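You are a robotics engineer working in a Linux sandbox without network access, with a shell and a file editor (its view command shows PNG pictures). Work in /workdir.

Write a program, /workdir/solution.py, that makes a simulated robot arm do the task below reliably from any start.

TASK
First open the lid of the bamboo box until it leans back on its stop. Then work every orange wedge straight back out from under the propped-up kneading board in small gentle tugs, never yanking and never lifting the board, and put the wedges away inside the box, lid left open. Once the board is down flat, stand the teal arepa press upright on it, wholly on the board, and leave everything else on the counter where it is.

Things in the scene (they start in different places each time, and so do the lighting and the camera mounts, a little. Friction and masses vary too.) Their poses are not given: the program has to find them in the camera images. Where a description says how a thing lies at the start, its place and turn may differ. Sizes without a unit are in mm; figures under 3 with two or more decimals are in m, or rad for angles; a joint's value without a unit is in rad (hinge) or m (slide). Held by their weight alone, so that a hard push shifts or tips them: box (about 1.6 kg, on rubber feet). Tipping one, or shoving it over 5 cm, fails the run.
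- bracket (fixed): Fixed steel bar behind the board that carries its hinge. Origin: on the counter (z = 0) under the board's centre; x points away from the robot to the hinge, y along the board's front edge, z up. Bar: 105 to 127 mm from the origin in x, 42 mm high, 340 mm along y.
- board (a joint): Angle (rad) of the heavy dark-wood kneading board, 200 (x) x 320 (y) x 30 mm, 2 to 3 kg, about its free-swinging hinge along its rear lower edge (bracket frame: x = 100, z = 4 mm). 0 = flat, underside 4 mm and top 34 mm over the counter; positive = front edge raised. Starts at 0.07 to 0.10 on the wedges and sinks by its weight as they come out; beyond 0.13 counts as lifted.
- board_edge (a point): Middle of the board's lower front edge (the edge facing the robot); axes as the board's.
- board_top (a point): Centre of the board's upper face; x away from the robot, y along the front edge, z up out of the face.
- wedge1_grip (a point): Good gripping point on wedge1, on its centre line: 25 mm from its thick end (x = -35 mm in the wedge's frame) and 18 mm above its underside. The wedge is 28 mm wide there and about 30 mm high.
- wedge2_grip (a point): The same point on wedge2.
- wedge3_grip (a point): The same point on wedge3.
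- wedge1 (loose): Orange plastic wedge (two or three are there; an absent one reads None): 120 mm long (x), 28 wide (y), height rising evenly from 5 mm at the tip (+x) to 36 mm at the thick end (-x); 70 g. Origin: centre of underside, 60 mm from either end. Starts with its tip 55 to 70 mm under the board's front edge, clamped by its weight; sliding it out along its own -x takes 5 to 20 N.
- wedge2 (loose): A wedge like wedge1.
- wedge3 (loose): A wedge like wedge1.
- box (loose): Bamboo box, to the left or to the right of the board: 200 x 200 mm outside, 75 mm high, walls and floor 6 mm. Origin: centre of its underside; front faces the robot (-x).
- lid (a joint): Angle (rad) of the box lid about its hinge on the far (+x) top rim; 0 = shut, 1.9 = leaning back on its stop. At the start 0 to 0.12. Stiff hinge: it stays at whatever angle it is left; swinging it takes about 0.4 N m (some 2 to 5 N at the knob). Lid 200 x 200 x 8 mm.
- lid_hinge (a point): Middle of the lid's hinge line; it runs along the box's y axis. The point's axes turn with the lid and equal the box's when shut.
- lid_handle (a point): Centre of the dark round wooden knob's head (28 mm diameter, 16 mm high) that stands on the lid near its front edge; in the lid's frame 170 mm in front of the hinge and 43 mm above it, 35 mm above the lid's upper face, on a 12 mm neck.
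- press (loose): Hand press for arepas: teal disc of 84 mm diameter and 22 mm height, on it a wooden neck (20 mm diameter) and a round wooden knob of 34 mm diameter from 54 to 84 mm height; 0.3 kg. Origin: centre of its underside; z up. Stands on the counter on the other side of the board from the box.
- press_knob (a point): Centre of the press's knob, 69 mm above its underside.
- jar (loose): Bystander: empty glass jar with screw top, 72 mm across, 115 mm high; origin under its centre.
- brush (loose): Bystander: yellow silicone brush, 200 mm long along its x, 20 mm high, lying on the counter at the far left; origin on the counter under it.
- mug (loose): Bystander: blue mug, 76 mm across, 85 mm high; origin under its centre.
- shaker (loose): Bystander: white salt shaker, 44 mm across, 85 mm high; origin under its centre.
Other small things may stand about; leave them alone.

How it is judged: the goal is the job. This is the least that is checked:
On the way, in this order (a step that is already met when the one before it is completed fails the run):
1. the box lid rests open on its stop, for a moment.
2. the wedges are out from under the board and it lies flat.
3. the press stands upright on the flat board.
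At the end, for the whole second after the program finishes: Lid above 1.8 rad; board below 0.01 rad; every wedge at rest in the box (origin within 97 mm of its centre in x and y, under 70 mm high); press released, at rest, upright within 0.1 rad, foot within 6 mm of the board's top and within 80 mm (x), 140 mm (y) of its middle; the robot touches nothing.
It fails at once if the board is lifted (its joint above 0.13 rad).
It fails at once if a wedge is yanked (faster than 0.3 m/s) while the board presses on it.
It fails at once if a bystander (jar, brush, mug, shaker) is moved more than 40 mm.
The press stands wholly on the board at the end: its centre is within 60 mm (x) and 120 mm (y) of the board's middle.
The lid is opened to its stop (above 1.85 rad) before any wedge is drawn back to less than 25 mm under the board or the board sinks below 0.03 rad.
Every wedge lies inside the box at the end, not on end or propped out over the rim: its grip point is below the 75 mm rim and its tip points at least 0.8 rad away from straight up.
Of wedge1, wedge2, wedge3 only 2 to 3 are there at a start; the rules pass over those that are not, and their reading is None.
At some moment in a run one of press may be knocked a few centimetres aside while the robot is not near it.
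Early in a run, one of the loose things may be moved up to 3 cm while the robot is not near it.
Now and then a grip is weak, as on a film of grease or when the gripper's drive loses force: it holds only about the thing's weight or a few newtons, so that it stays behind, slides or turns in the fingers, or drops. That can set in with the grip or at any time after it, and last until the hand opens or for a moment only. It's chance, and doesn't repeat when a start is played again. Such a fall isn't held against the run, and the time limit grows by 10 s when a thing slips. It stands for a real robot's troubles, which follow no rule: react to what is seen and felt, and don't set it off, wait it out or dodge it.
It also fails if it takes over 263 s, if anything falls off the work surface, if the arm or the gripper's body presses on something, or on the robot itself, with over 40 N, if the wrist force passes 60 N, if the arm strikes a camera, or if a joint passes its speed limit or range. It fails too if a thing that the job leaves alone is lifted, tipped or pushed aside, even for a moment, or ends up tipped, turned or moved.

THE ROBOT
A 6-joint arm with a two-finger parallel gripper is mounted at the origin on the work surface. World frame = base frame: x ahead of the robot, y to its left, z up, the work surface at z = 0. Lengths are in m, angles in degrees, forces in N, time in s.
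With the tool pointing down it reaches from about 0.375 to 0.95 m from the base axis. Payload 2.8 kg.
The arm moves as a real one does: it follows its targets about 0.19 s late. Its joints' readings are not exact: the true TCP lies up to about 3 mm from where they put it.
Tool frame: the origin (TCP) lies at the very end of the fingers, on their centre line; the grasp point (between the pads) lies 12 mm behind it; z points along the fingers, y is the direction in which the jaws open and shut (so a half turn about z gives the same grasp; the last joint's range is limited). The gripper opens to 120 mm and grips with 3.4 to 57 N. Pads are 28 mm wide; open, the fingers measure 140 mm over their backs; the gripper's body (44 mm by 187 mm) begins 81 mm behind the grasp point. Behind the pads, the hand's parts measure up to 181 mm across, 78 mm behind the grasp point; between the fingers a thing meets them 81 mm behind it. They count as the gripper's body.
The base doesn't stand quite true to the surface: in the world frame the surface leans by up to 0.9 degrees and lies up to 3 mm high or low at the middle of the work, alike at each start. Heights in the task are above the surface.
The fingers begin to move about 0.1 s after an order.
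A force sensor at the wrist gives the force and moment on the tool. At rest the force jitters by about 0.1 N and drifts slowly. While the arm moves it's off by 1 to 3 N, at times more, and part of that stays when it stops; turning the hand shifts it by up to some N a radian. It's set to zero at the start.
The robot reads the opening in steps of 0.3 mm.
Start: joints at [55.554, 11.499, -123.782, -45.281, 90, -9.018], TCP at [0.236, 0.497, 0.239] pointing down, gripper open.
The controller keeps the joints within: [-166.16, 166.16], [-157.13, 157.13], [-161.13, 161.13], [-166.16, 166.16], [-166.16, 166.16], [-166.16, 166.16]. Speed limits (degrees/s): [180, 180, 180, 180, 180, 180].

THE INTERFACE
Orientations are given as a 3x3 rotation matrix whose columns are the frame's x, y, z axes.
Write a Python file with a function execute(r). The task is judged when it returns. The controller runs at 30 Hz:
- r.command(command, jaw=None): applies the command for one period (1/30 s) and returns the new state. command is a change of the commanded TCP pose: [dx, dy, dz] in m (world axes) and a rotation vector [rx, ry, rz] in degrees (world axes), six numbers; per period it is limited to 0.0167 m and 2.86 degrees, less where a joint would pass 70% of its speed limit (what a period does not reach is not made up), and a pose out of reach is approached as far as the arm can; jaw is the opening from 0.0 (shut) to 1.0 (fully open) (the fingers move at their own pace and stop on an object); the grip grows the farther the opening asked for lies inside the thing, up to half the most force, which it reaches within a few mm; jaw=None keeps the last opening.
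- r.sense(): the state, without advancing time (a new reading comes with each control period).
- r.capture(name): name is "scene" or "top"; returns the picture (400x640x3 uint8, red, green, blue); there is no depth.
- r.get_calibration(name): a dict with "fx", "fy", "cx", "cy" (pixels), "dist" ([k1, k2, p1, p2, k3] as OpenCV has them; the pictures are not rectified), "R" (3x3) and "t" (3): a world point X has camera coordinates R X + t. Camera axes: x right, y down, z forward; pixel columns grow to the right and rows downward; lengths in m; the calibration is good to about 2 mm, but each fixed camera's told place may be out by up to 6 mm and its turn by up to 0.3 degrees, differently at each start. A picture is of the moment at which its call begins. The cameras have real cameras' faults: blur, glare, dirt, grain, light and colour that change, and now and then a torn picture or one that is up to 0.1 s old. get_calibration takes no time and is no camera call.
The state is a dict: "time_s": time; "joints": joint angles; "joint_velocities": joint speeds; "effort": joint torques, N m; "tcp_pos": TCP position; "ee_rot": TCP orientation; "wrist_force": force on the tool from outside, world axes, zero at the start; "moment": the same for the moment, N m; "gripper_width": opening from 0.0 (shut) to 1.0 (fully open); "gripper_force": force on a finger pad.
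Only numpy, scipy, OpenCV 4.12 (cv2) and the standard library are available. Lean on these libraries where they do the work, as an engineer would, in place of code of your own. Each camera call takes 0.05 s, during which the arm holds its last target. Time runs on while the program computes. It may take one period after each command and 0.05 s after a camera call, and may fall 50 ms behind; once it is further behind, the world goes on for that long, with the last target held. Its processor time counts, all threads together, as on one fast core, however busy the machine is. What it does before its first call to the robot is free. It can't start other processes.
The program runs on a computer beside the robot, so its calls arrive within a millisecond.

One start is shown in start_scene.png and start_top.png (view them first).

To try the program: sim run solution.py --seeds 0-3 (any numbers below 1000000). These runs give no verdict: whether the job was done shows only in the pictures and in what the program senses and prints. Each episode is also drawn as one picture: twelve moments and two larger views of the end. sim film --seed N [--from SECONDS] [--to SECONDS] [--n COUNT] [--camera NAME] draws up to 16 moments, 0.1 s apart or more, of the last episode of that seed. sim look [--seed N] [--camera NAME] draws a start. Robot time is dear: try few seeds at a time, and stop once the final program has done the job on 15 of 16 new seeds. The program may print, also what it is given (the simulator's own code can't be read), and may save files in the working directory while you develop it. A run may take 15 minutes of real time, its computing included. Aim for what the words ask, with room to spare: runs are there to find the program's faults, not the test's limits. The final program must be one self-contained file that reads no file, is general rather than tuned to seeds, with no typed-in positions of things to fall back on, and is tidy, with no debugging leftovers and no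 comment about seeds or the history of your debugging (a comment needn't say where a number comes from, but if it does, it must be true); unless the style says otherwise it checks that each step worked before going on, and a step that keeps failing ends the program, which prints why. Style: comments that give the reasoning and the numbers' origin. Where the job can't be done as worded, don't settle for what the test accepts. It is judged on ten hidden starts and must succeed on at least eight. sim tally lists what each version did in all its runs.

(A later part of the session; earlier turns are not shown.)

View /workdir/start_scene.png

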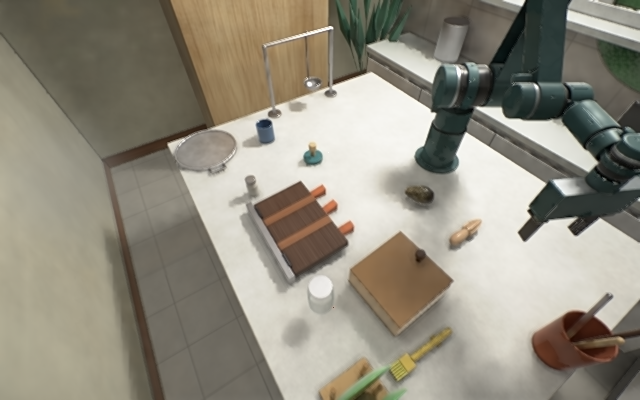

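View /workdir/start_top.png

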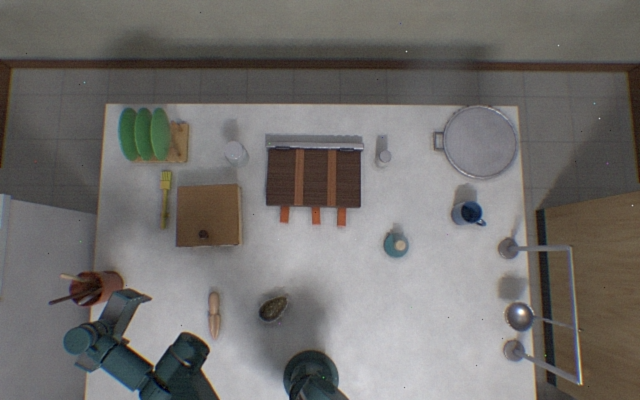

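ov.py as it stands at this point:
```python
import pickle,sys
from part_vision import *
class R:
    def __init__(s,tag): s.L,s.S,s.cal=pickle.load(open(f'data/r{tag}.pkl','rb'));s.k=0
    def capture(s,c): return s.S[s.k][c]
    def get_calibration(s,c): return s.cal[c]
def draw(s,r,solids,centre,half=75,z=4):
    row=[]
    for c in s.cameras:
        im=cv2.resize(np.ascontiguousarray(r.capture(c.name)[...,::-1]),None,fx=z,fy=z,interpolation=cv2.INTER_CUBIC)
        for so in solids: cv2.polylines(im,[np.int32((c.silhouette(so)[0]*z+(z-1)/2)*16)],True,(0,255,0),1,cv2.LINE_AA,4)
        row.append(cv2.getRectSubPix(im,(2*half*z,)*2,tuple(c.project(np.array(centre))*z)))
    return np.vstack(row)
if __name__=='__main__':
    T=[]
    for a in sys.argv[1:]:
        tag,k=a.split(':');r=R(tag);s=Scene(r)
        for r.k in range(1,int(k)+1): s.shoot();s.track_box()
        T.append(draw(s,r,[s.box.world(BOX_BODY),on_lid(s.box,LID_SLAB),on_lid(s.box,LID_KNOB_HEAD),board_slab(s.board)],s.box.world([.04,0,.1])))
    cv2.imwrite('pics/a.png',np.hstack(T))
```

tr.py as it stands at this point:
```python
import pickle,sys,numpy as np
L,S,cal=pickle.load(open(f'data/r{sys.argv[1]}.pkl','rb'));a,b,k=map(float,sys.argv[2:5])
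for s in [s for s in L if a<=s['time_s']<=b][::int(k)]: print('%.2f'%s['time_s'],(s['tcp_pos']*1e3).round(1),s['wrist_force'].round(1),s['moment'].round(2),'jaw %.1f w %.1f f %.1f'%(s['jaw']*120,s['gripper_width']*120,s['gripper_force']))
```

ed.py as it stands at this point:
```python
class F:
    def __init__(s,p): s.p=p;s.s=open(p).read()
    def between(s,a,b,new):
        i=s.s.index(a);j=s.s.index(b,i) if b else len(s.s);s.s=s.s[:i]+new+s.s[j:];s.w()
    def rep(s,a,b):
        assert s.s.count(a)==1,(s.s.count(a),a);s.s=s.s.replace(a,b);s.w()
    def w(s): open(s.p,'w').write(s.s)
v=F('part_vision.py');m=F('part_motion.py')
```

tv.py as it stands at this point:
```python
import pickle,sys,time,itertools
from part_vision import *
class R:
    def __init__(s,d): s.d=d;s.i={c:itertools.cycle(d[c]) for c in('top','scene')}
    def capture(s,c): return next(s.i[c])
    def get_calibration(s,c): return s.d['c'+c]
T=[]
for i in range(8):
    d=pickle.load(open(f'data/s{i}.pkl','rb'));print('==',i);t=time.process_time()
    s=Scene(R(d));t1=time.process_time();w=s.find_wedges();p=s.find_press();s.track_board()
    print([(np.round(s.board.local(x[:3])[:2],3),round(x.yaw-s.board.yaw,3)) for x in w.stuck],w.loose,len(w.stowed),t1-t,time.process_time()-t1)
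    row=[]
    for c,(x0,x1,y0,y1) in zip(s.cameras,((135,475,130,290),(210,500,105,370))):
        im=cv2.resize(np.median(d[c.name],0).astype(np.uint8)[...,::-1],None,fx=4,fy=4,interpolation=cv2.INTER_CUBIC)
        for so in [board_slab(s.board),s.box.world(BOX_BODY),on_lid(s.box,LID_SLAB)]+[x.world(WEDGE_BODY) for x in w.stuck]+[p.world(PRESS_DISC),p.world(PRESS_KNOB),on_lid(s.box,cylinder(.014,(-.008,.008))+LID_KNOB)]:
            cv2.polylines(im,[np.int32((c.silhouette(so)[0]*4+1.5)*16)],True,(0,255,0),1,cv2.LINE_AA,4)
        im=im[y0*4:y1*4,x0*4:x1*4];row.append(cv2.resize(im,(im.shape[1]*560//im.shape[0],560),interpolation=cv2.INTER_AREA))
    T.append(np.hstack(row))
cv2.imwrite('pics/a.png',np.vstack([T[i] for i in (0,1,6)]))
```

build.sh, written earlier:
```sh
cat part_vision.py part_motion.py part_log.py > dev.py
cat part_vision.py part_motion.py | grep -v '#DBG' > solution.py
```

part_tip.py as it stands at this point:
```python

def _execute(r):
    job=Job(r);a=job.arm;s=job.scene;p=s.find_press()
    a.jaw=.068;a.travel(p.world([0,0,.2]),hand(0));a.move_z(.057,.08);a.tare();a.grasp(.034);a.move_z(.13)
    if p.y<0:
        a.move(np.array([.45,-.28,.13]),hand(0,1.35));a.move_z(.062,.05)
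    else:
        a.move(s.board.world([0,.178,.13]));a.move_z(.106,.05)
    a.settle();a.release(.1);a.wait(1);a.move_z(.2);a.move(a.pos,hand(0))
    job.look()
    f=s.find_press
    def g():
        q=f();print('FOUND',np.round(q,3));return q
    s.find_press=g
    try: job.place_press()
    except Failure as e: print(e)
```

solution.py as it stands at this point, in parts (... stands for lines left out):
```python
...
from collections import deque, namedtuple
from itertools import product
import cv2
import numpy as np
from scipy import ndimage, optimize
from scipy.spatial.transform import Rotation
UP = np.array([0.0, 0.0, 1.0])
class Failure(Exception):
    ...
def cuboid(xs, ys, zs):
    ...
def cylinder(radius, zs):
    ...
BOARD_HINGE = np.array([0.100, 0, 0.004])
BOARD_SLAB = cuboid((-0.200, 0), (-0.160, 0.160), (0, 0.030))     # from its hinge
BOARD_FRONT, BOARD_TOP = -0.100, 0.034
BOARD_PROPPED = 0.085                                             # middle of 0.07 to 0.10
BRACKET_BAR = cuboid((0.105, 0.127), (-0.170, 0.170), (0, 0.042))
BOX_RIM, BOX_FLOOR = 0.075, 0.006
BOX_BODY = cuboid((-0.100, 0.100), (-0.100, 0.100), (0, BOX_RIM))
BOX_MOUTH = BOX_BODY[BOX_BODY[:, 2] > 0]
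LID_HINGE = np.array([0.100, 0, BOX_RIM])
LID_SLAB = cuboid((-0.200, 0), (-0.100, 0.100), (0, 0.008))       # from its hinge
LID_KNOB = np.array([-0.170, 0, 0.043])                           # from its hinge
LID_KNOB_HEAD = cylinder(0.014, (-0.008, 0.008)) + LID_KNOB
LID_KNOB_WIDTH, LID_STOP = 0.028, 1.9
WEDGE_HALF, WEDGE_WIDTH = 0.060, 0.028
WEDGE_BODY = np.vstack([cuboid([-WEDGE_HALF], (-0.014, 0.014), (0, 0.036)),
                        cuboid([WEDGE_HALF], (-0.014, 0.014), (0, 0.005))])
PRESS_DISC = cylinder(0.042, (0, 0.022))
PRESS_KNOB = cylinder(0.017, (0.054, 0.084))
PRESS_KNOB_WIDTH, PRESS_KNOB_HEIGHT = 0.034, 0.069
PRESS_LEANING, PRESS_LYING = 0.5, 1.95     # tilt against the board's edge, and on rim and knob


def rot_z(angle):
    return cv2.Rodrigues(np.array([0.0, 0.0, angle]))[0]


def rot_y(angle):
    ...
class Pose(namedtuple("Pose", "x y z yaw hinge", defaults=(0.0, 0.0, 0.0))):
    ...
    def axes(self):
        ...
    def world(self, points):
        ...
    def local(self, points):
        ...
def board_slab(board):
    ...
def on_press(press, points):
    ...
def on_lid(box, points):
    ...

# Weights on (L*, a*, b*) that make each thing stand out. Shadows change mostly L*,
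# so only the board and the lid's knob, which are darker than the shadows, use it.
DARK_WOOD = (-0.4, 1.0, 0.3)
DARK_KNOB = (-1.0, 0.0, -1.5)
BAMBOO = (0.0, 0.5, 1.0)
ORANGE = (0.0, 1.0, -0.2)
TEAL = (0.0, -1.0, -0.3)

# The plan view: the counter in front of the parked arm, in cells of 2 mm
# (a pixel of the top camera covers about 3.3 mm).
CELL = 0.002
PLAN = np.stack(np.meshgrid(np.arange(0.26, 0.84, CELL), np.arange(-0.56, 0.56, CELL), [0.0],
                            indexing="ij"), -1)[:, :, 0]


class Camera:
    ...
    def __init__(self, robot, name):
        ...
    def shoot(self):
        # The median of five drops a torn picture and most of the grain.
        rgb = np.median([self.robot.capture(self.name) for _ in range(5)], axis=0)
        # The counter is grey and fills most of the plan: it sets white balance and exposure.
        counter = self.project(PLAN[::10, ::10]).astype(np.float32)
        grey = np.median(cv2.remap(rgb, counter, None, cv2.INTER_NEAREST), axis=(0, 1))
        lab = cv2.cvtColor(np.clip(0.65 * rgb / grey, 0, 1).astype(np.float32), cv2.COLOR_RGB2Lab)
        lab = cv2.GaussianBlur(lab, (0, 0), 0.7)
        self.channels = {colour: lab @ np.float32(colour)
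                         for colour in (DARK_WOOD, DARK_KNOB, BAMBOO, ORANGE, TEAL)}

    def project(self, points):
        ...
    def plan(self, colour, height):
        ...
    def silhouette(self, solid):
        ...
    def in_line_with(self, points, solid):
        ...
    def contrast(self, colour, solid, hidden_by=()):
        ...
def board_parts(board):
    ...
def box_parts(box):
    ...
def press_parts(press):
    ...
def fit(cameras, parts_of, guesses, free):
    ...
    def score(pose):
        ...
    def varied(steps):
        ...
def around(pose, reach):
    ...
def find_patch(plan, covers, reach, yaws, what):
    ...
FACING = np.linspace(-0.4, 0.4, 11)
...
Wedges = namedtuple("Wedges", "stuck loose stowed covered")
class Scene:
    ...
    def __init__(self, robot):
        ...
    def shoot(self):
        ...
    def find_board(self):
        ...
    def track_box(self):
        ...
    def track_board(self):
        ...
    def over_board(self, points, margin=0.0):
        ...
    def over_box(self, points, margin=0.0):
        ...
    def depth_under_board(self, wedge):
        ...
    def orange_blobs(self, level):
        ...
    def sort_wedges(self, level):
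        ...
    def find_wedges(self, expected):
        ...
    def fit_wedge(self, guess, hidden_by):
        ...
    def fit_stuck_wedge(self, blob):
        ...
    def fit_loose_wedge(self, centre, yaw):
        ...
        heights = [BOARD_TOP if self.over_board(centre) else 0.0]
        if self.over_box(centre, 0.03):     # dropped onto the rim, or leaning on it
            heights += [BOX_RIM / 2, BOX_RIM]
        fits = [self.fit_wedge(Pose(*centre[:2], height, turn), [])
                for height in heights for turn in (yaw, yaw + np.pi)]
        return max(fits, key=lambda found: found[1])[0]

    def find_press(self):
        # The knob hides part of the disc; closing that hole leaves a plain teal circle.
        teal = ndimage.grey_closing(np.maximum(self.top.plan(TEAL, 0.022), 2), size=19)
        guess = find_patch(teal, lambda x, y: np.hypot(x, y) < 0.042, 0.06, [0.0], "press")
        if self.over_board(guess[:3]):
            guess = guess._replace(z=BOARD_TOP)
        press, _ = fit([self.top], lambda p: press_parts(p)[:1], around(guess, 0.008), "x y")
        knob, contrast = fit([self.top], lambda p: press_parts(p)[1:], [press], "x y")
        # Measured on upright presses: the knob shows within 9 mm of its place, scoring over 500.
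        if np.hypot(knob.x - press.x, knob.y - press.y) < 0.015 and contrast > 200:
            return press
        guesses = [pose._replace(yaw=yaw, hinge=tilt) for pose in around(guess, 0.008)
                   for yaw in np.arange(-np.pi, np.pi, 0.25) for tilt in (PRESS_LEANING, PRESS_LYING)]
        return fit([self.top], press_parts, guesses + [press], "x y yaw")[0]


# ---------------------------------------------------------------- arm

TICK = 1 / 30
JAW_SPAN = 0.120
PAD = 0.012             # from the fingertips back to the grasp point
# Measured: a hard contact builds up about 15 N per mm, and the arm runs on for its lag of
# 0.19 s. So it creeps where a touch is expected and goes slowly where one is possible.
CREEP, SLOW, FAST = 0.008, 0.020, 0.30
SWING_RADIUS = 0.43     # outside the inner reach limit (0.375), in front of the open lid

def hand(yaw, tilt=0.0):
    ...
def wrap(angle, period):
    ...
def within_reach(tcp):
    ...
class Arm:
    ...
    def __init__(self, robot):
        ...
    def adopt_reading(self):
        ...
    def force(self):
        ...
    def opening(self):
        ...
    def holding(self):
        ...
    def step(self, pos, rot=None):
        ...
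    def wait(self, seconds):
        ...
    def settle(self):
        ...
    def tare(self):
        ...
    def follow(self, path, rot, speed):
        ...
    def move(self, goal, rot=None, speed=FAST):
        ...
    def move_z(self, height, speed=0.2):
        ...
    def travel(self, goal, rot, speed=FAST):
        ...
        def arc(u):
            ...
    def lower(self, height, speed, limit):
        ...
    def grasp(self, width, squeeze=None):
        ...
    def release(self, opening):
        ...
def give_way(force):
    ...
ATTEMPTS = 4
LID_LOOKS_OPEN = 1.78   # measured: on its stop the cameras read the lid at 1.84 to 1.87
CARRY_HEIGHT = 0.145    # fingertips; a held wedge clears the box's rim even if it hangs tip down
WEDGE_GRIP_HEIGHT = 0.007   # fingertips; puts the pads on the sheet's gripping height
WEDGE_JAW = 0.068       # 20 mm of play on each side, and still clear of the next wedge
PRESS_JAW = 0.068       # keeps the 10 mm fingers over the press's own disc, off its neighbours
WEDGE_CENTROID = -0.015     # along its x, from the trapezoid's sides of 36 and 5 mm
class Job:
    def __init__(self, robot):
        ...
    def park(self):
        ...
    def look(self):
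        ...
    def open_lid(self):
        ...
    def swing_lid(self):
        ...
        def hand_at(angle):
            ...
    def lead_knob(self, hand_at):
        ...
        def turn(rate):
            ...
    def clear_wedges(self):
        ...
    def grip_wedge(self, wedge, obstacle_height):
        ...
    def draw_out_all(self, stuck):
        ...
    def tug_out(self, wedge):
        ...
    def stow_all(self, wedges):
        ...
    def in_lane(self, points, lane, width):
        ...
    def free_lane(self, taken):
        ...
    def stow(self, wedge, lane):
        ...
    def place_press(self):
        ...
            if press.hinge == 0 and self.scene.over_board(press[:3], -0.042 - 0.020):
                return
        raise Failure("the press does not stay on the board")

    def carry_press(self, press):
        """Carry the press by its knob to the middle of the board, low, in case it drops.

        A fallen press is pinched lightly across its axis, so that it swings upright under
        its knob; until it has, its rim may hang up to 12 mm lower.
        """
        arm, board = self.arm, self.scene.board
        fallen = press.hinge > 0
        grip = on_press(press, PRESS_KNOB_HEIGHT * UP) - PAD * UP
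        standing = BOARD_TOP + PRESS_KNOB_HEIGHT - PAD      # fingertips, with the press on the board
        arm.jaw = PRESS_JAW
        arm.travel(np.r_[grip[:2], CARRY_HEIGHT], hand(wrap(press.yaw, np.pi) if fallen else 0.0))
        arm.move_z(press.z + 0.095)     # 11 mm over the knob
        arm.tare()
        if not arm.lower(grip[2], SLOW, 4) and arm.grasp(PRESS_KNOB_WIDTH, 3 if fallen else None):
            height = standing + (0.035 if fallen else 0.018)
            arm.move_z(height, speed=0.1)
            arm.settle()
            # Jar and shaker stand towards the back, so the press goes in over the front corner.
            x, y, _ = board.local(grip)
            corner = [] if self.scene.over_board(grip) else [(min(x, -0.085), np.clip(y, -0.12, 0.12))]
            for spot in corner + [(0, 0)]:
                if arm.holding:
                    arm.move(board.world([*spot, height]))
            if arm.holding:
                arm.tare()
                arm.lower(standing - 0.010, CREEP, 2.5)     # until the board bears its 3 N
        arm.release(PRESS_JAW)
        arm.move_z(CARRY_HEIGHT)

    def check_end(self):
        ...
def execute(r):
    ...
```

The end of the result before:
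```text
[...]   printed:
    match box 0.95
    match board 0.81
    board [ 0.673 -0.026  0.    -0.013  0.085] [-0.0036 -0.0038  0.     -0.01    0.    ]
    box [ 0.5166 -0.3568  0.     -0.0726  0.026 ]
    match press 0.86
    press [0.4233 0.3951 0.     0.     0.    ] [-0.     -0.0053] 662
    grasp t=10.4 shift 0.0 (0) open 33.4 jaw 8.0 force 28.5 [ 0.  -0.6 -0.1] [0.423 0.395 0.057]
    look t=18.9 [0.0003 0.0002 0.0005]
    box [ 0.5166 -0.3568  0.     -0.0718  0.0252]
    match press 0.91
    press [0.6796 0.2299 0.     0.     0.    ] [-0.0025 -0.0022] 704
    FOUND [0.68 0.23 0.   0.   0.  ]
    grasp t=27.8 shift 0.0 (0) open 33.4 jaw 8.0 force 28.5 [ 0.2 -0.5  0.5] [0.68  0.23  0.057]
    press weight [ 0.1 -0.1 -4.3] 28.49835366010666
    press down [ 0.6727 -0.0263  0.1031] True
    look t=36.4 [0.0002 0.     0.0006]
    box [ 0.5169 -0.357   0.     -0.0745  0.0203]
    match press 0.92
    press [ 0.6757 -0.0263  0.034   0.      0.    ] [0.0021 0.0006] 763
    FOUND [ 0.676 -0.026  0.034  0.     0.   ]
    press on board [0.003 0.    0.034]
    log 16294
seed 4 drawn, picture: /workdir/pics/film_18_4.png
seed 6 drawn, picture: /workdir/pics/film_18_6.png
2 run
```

```bash
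cd /workdir; cat > op.py <<'E'
from ov import *
r=R('07223');s=Scene(r);T=[]
for r.k in range(3):
    s.shoot();rgb=cv2.remap(r.capture('top'),s.top.project(PLAN+.025*UP).astype('f'),None,1)[...,::-1]
    cm=lambda o:cv2.applyColorMap(np.clip(o*12,0,255).astype(np.uint8),cv2.COLORMAP_TURBO)
    t=s.top.plan(TEAL,.022)
    T.append(np.hstack([x[::-1,::-1] for x in(rgb,cm(t),cm(t-np.maximum(0,s.top.plan(BAMBOO,.022))))]))
cv2.imwrite('pics/a.png',np.vstack(T))
E
python3 op.py >/dev/null; python3 tr.py 07223 34.8 36.8 2
```

View /workdir/pics/a.png

```text
34.82 [ 481.3 -274.7    9.9] [0.  0.8 0.4] [ 0.05 -0.   -0.02] jaw 34.1 w 34.2 f 6.0
34.88 [ 481.3 -274.8    9.9] [0.1 0.8 0.7] [ 0.05 -0.01 -0.02] jaw 34.1 w 34.2 f 6.0
34.95 [ 481.3 -274.7    9.9] [0.2 0.9 0.7] [ 0.05 -0.   -0.01] jaw 34.1 w 34.2 f 6.0
35.02 [ 481.3 -274.7    9.9] [0.1 0.8 0.5] [ 0.05 -0.   -0.02] jaw 34.1 w 34.2 f 6.0
35.08 [ 481.3 -274.8    9.9] [0.1 0.8 0.4] [ 0.05  0.   -0.02] jaw 34.1 w 34.2 f 6.0
35.15 [ 481.2 -274.7   10.1] [-0.   1.  -0.8] [ 0.03 -0.   -0.01] jaw 34.1 w 34.2 f 6.0
35.22 [ 481.5 -275.1   12.1] [-0.1  0.5 -0.9] [ 0.04  0.08 -0.01] jaw 34.1 w 34.2 f 5.9
35.28 [ 482.6 -275.9   16.2] [-0.   1.  -0.7] [ 0.03  0.08 -0.01] jaw 34.1 w 34.2 f 4.3
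35.35 [ 483.5 -276.7   20.9] [-0.4 -0.2 -1.5] [-0.04  0.02  0.01] jaw 34.1 w 34.2 f 2.7
35.42 [ 483.  -276.6   25.5] [-1.2  0.6 -0.2] [-0.03  0.07  0.01] jaw 34.1 w 34.2 f 1.4
35.48 [ 482.3 -276.1   30.2] [-0.4  1.   0.9] [ 0.05  0.01 -0.  ] jaw 34.1 w 34.2 f 0.1
35.55 [ 482.2 -276.    35.7] [0.2 0.6 0.8] [ 0.02 -0.01 -0.  ] jaw 34.1 w 34.2 f 0.0
35.62 [ 481.9 -275.8   41.4] [1.  1.2 0.4] [ 0.02 -0.   -0.  ] jaw 34.1 w 34.2 f 0.0
35.68 [ 481.7 -275.6   47.3] [ 1.7  1.6 -0.3] [ 0.03 -0.   -0.  ] jaw 34.1 w 34.2 f 0.0
35.75 [ 481.5 -275.5   53.4] [0.1 1.1 0.4] [ 0.02 -0.   -0.  ] jaw 34.1 w 34.2 f 0.0
35.82 [ 481.4 -275.4   59.7] [ 1.5  0.3 -0.1] [ 0.02 -0.01  0.  ] jaw 34.1 w 34.2 f 0.0
35.88 [ 481.3 -275.4   66.2] [ 0.7 -0.8  0.6] [ 0.01 -0.   -0.  ] jaw 34.1 w 34.2 f 0.0
35.95 [ 481.3 -275.3   72.7] [ 1.  -1.3  0.4] [ 0.02 -0.01 -0.  ] jaw 34.1 w 34.2 f 0.0
36.02 [ 481.3 -275.2   79.1] [ 0.5 -1.3  1.2] [ 0.02  0.   -0.  ] jaw 34.1 w 34.2 f 0.0
36.08 [ 481.2 -275.2   85.4] [0.2 0.7 0.5] [ 0.02 -0.01 -0.  ] jaw 34.1 w 34.2 f 0.0
36.15 [ 481.2 -275.2   91.5] [0.4 0.4 0.4] [ 0.02 -0.01 -0.  ] jaw 34.1 w 34.2 f 0.0
36.22 [ 481.1 -275.1   97.3] [0.5 1.2 0.8] [ 0.02 -0.01 -0.  ] jaw 34.1 w 34.2 f 0.0
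36.28 [ 480.8 -274.9  102.6] [0.6 0.9 1.7] [ 0.01 -0.02 -0.  ] jaw 34.1 w 34.2 f 0.0
36.35 [ 480.5 -274.6  107.4] [0.  1.4 0.8] [ 0.02 -0.01  0.  ] jaw 34.1 w 34.2 f 0.0
36.42 [ 480.1 -274.3  111.7] [0.  0.2 1.1] [ 0.03 -0.01  0.  ] jaw 34.1 w 34.2 f 0.0
36.48 [ 479.7 -274.   115.4] [0.2 0.8 1.2] [ 0.02 -0.    0.  ] jaw 34.1 w 34.2 f 0.0
36.55 [ 479.3 -273.7  118.5] [0.2 0.8 0.7] [ 0.02 -0.01 -0.  ] jaw 34.1 w 34.2 f 0.0
36.62 [ 479.  -273.4  120.9] [-0.1  0.9  1. ] [ 0.02 -0.02 -0.  ] jaw 34.1 w 34.2 f 0.0
36.68 [ 479.  -273.4  122.6] [-0.3  1.1  0.4] [ 0.03  0.01 -0.  ] jaw 34.1 w 34.2 f 0.0
36.75 [ 479.7 -274.   124.3] [0.7 0.4 0.7] [ 0.01 -0.01  0.  ] jaw 34.1 w 34.2 f 0.0
```

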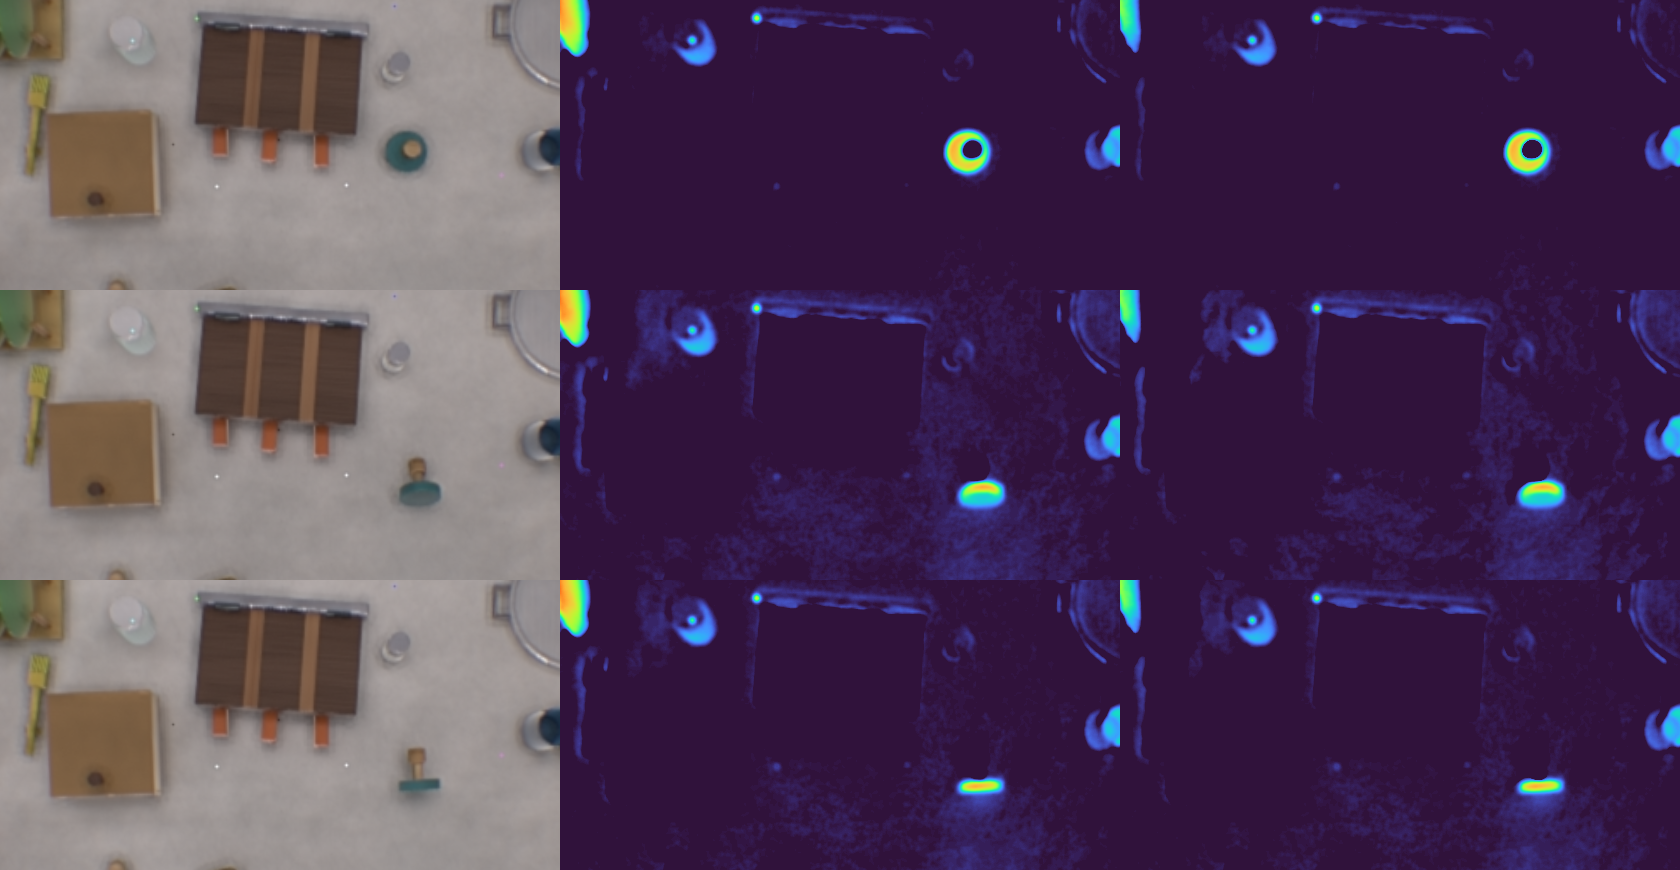

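```bash
cd /workdir; python3 - <<'E'
from ed import *
v.rep("TEAL = (0.0, -1.0, -0.3)\n","TEAL = (0.0, -1.0, -0.3)\nOFF_TEAL = (0.0, -0.3, 1.0)     # at right angles to teal: green is positive, blue negative\n")
v.rep("BAMBOO, ORANGE, TEAL)","BAMBOO, ORANGE, TEAL, OFF_TEAL)")
v.between("PRESS_LEANING, PRESS_LYING","\n\ndef rot_z",'''PRESS_LEANING = 0.45            # its tilt with one side of the disc on the board's edge
PRESS_LYING = (1.57, 1.95)      # its tilt on the rim alone, and on rim and knob
''')
v.between("    def find_press",None,'''    def find_press(self):
        # Only a teal hue counts: the blue mug and anything green come out negative.
        teal = self.top.plan(TEAL, 0.022) - abs(self.top.plan(OFF_TEAL, 0.022))
        teal = ndimage.gaussian_filter(np.maximum(teal, 0), 0.025 / CELL)
        guess = Pose(*PLAN[np.unravel_index(teal.argmax(), teal.shape)])
        if self.over_board(guess[:3]):
            guess = guess._replace(z=BOARD_TOP)
        press, _ = fit([self.top], lambda p: press_parts(p)[:1], around(guess, 0.024), "x y")
        knob, contrast = fit([self.top], lambda p: press_parts(p)[1:], [press], "x y")
        print('press', np.round(press, 4), np.round(np.subtract(knob, press)[:2], 4), round(contrast), 'teal', teal.max().round(1), teal[np.linalg.norm(PLAN - press[:3], axis=-1) > .1].max().round(1))  #DBG
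        # Measured on upright presses: the knob shows within 11 mm of its place and scores over 500.
        if np.hypot(knob.x - press.x, knob.y - press.y) > 0.016 or contrast < 200:
            fallen = [pose._replace(yaw=yaw, hinge=tilt) for pose in around(guess, 0.016)
                      for yaw in np.arange(-np.pi, np.pi, 0.4) for tilt in (PRESS_LEANING, *PRESS_LYING)]
            press, _ = fit([self.top], press_parts, fallen + [press], "x y yaw")
            if self.top.contrast(*press_parts(press)[1]) < 100:
                raise Failure("cannot see the press")
        if press.hinge > PRESS_LEANING:
            raise Failure("the press has fallen on its side, and this program cannot right it")
        return press
''')
m.between("        A fallen press is pinched",'        """\n        arm, board','''        A press that leans on the board's edge hangs lower on one side, and rights itself when let go.
''')
m.s=m.s.replace("fallen","leaning")
m.rep("arm.grasp(PRESS_KNOB_WIDTH, 3 if leaning else None)","arm.grasp(PRESS_KNOB_WIDTH)")
m.rep("arm.move_z(press.z + 0.095)     # 11 mm over the knob","arm.move_z(on_press(press, PRESS_KNOB)[:, 2].max() + 0.010)")
E
cat > op.py <<'E'
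from ov import *
for tag in sys.argv[1:]:
  r=R(tag);s=Scene(r)
  for r.k in sorted({0,1,len(r.S)-1}):
    s.shoot()
    try: p=s.find_press()
    except Failure as e: print('press FAIL',e)
E
python3 op.py 07223 1 01800 14942 23387 16294 01522 | grep press; python3 tv.py | grep press; sh build.sh
sed -i 's/a.move(s.board.world(\[0,.178,.13\]));a.move_z(.106,.05)/a.move(s.board.world([.04,.222,.13]),hand(1.57,.5));a.tare();a.lower(.06,.015,2)/' part_tip.py; cat dev.py part_tip.py > tip.py; sim run tip.py --seeds 6
```

```text
press [ 0.5364 -0.258   0.      0.      0.    ] [-0.0016  0.0031] 635 teal 4.5 1.1
press [ 0.4168 -0.2866  0.      0.      0.    ] [0.0054 0.0084] 30 teal 3.6 1.7
press FAIL the press has fallen on its side, and this program cannot right it
press [ 0.4009 -0.2851  0.      0.      0.    ] [ 0.0006 -0.0001] 59 teal 2.6 1.3
press FAIL the press has fallen on its side, and this program cannot right it
press [ 0.5581 -0.2559  0.      0.      0.    ] [-0.0015  0.0023] 709 teal 4.1 2.3
press [ 0.5578 -0.2557  0.      0.      0.    ] [-0.0013  0.0021] 710 teal 3.9 1.9
press [ 0.5294 -0.2924  0.      0.      0.    ] [-0.0012  0.0027] 713 teal 3.5 1.7
press [ 0.4391 -0.381   0.      0.      0.    ] [-0.0004  0.0059] 629 teal 3.7 0.4
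press [ 0.4392 -0.3811  0.      0.      0.    ] [-0.0005  0.006 ] 653 teal 3.8 0.8
press [ 0.4532 -0.4291  0.      0.      0.    ] [-0.0001  0.0059] 667 teal 3.3 0.1
press [ 0.5019 -0.2522  0.      0.      0.    ] [-0.0015  0.0034] 716 teal 4.5 1.0
press [ 0.5017 -0.2519  0.      0.      0.    ] [-0.0012  0.0027] 723 teal 4.2 1.0
press [ 0.5719 -0.0197  0.034   0.      0.    ] [-0.0014  0.0002] 765 teal 4.8 1.1
press [0.4655 0.4089 0.     0.     0.    ] [-0.0011 -0.0072] 708 teal 4.0 0.3
press [0.4655 0.4086 0.     0.     0.    ] [-0.0012 -0.0072] 709 teal 4.3 0.3
press [0.6943 0.0509 0.034  0.     0.    ] [-0.0024 -0.0004] 770 teal 4.3 0.3
press [0.4233 0.3951 0.     0.     0.    ] [-0.     -0.0054] 662 teal 4.6 1.6
press [0.6796 0.2299 0.     0.     0.    ] [-0.0026 -0.0021] 704 teal 5.0 1.6
press [ 0.6757 -0.0263  0.034   0.      0.    ] [0.002  0.0007] 763 teal 6.3 3.8
press [ 0.4849 -0.4073  0.      0.      0.    ] [-0.0023  0.0084] 706 teal 4.0 0.9
press [ 0.4308 -0.3896  0.      0.      0.    ] [-0.0003  0.0062] 725 teal 3.9 0.4
press [ 0.6196 -0.0061  0.034   0.      0.    ] [-0.0023 -0.0002] 788 teal 3.5 0.3
seed 6: ran (46.0 s, 1.63 s of it while the program computed)
  peaks (forces smoothed over 0.04 s; joint_speed as a share of its limit): {'wrist_N': 5.32, 'joint_speed': 0.4}
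  printed:
    match box 0.95
    match board 0.81
    board [ 0.673 -0.026  0.    -0.013  0.085] [-0.0037 -0.0037  0.     -0.0096  0.    ]
    box [ 0.5165 -0.3568  0.     -0.0732  0.027 ]
    press [0.4233 0.3949 0.     0.     0.    ] [-0.     -0.0052] 662 teal 4.5 1.2
    grasp t=10.7 shift 0.0 (0) open 33.4 jaw 8.0 force 28.5 [-0.1 -0.6  0.2] [0.423 0.395 0.057]
    look t=25.7 [0.0004 0.0002 0.0008]
    box [ 0.5165 -0.3568  0.     -0.0735  0.0283]
    press [0.7232 0.2189 0.     0.     0.    ] [-0.0026 -0.0022] 726 teal 5.2 1.3
    FOUND [0.723 0.219 0.    0.    0.   ]
    grasp t=34.9 shift 0.0 (0) open 33.4 jaw 8.0 force 28.5 [-0.3 -0.6  0.8] [0.723 0.219 0.057]
    press weight [-0.   0.4 -4. ] 28.4977188706398
    press down [ 0.6727 -0.0263  0.1026] True
    look t=43.7 [0.0003 0.     0.0006]
    box [ 0.517  -0.3572  0.     -0.0744  0.0182]
    press [ 0.6751 -0.0261  0.034   0.      0.    ] [0.0017 0.0004] 750 teal 6.1 3.0
    FOUND [ 0.675 -0.026  0.034  0.     0.   ]
    press on board [0.002 0.    0.034]
    log 16294
seed 6 drawn, picture: /workdir/pics/film_19_6.png
1 run
Traceback (most recent call last):
  File "/workdir/tv.py", line 10, in <module>
    s=Scene(R(d));t1=time.process_time();w=s.find_wedges();p=s.find_press();s.track_board()
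                                           ~~~~~~~~~~~~~^^
TypeError: Scene.find_wedges() missing 1 required positional argument: 'expected'
```

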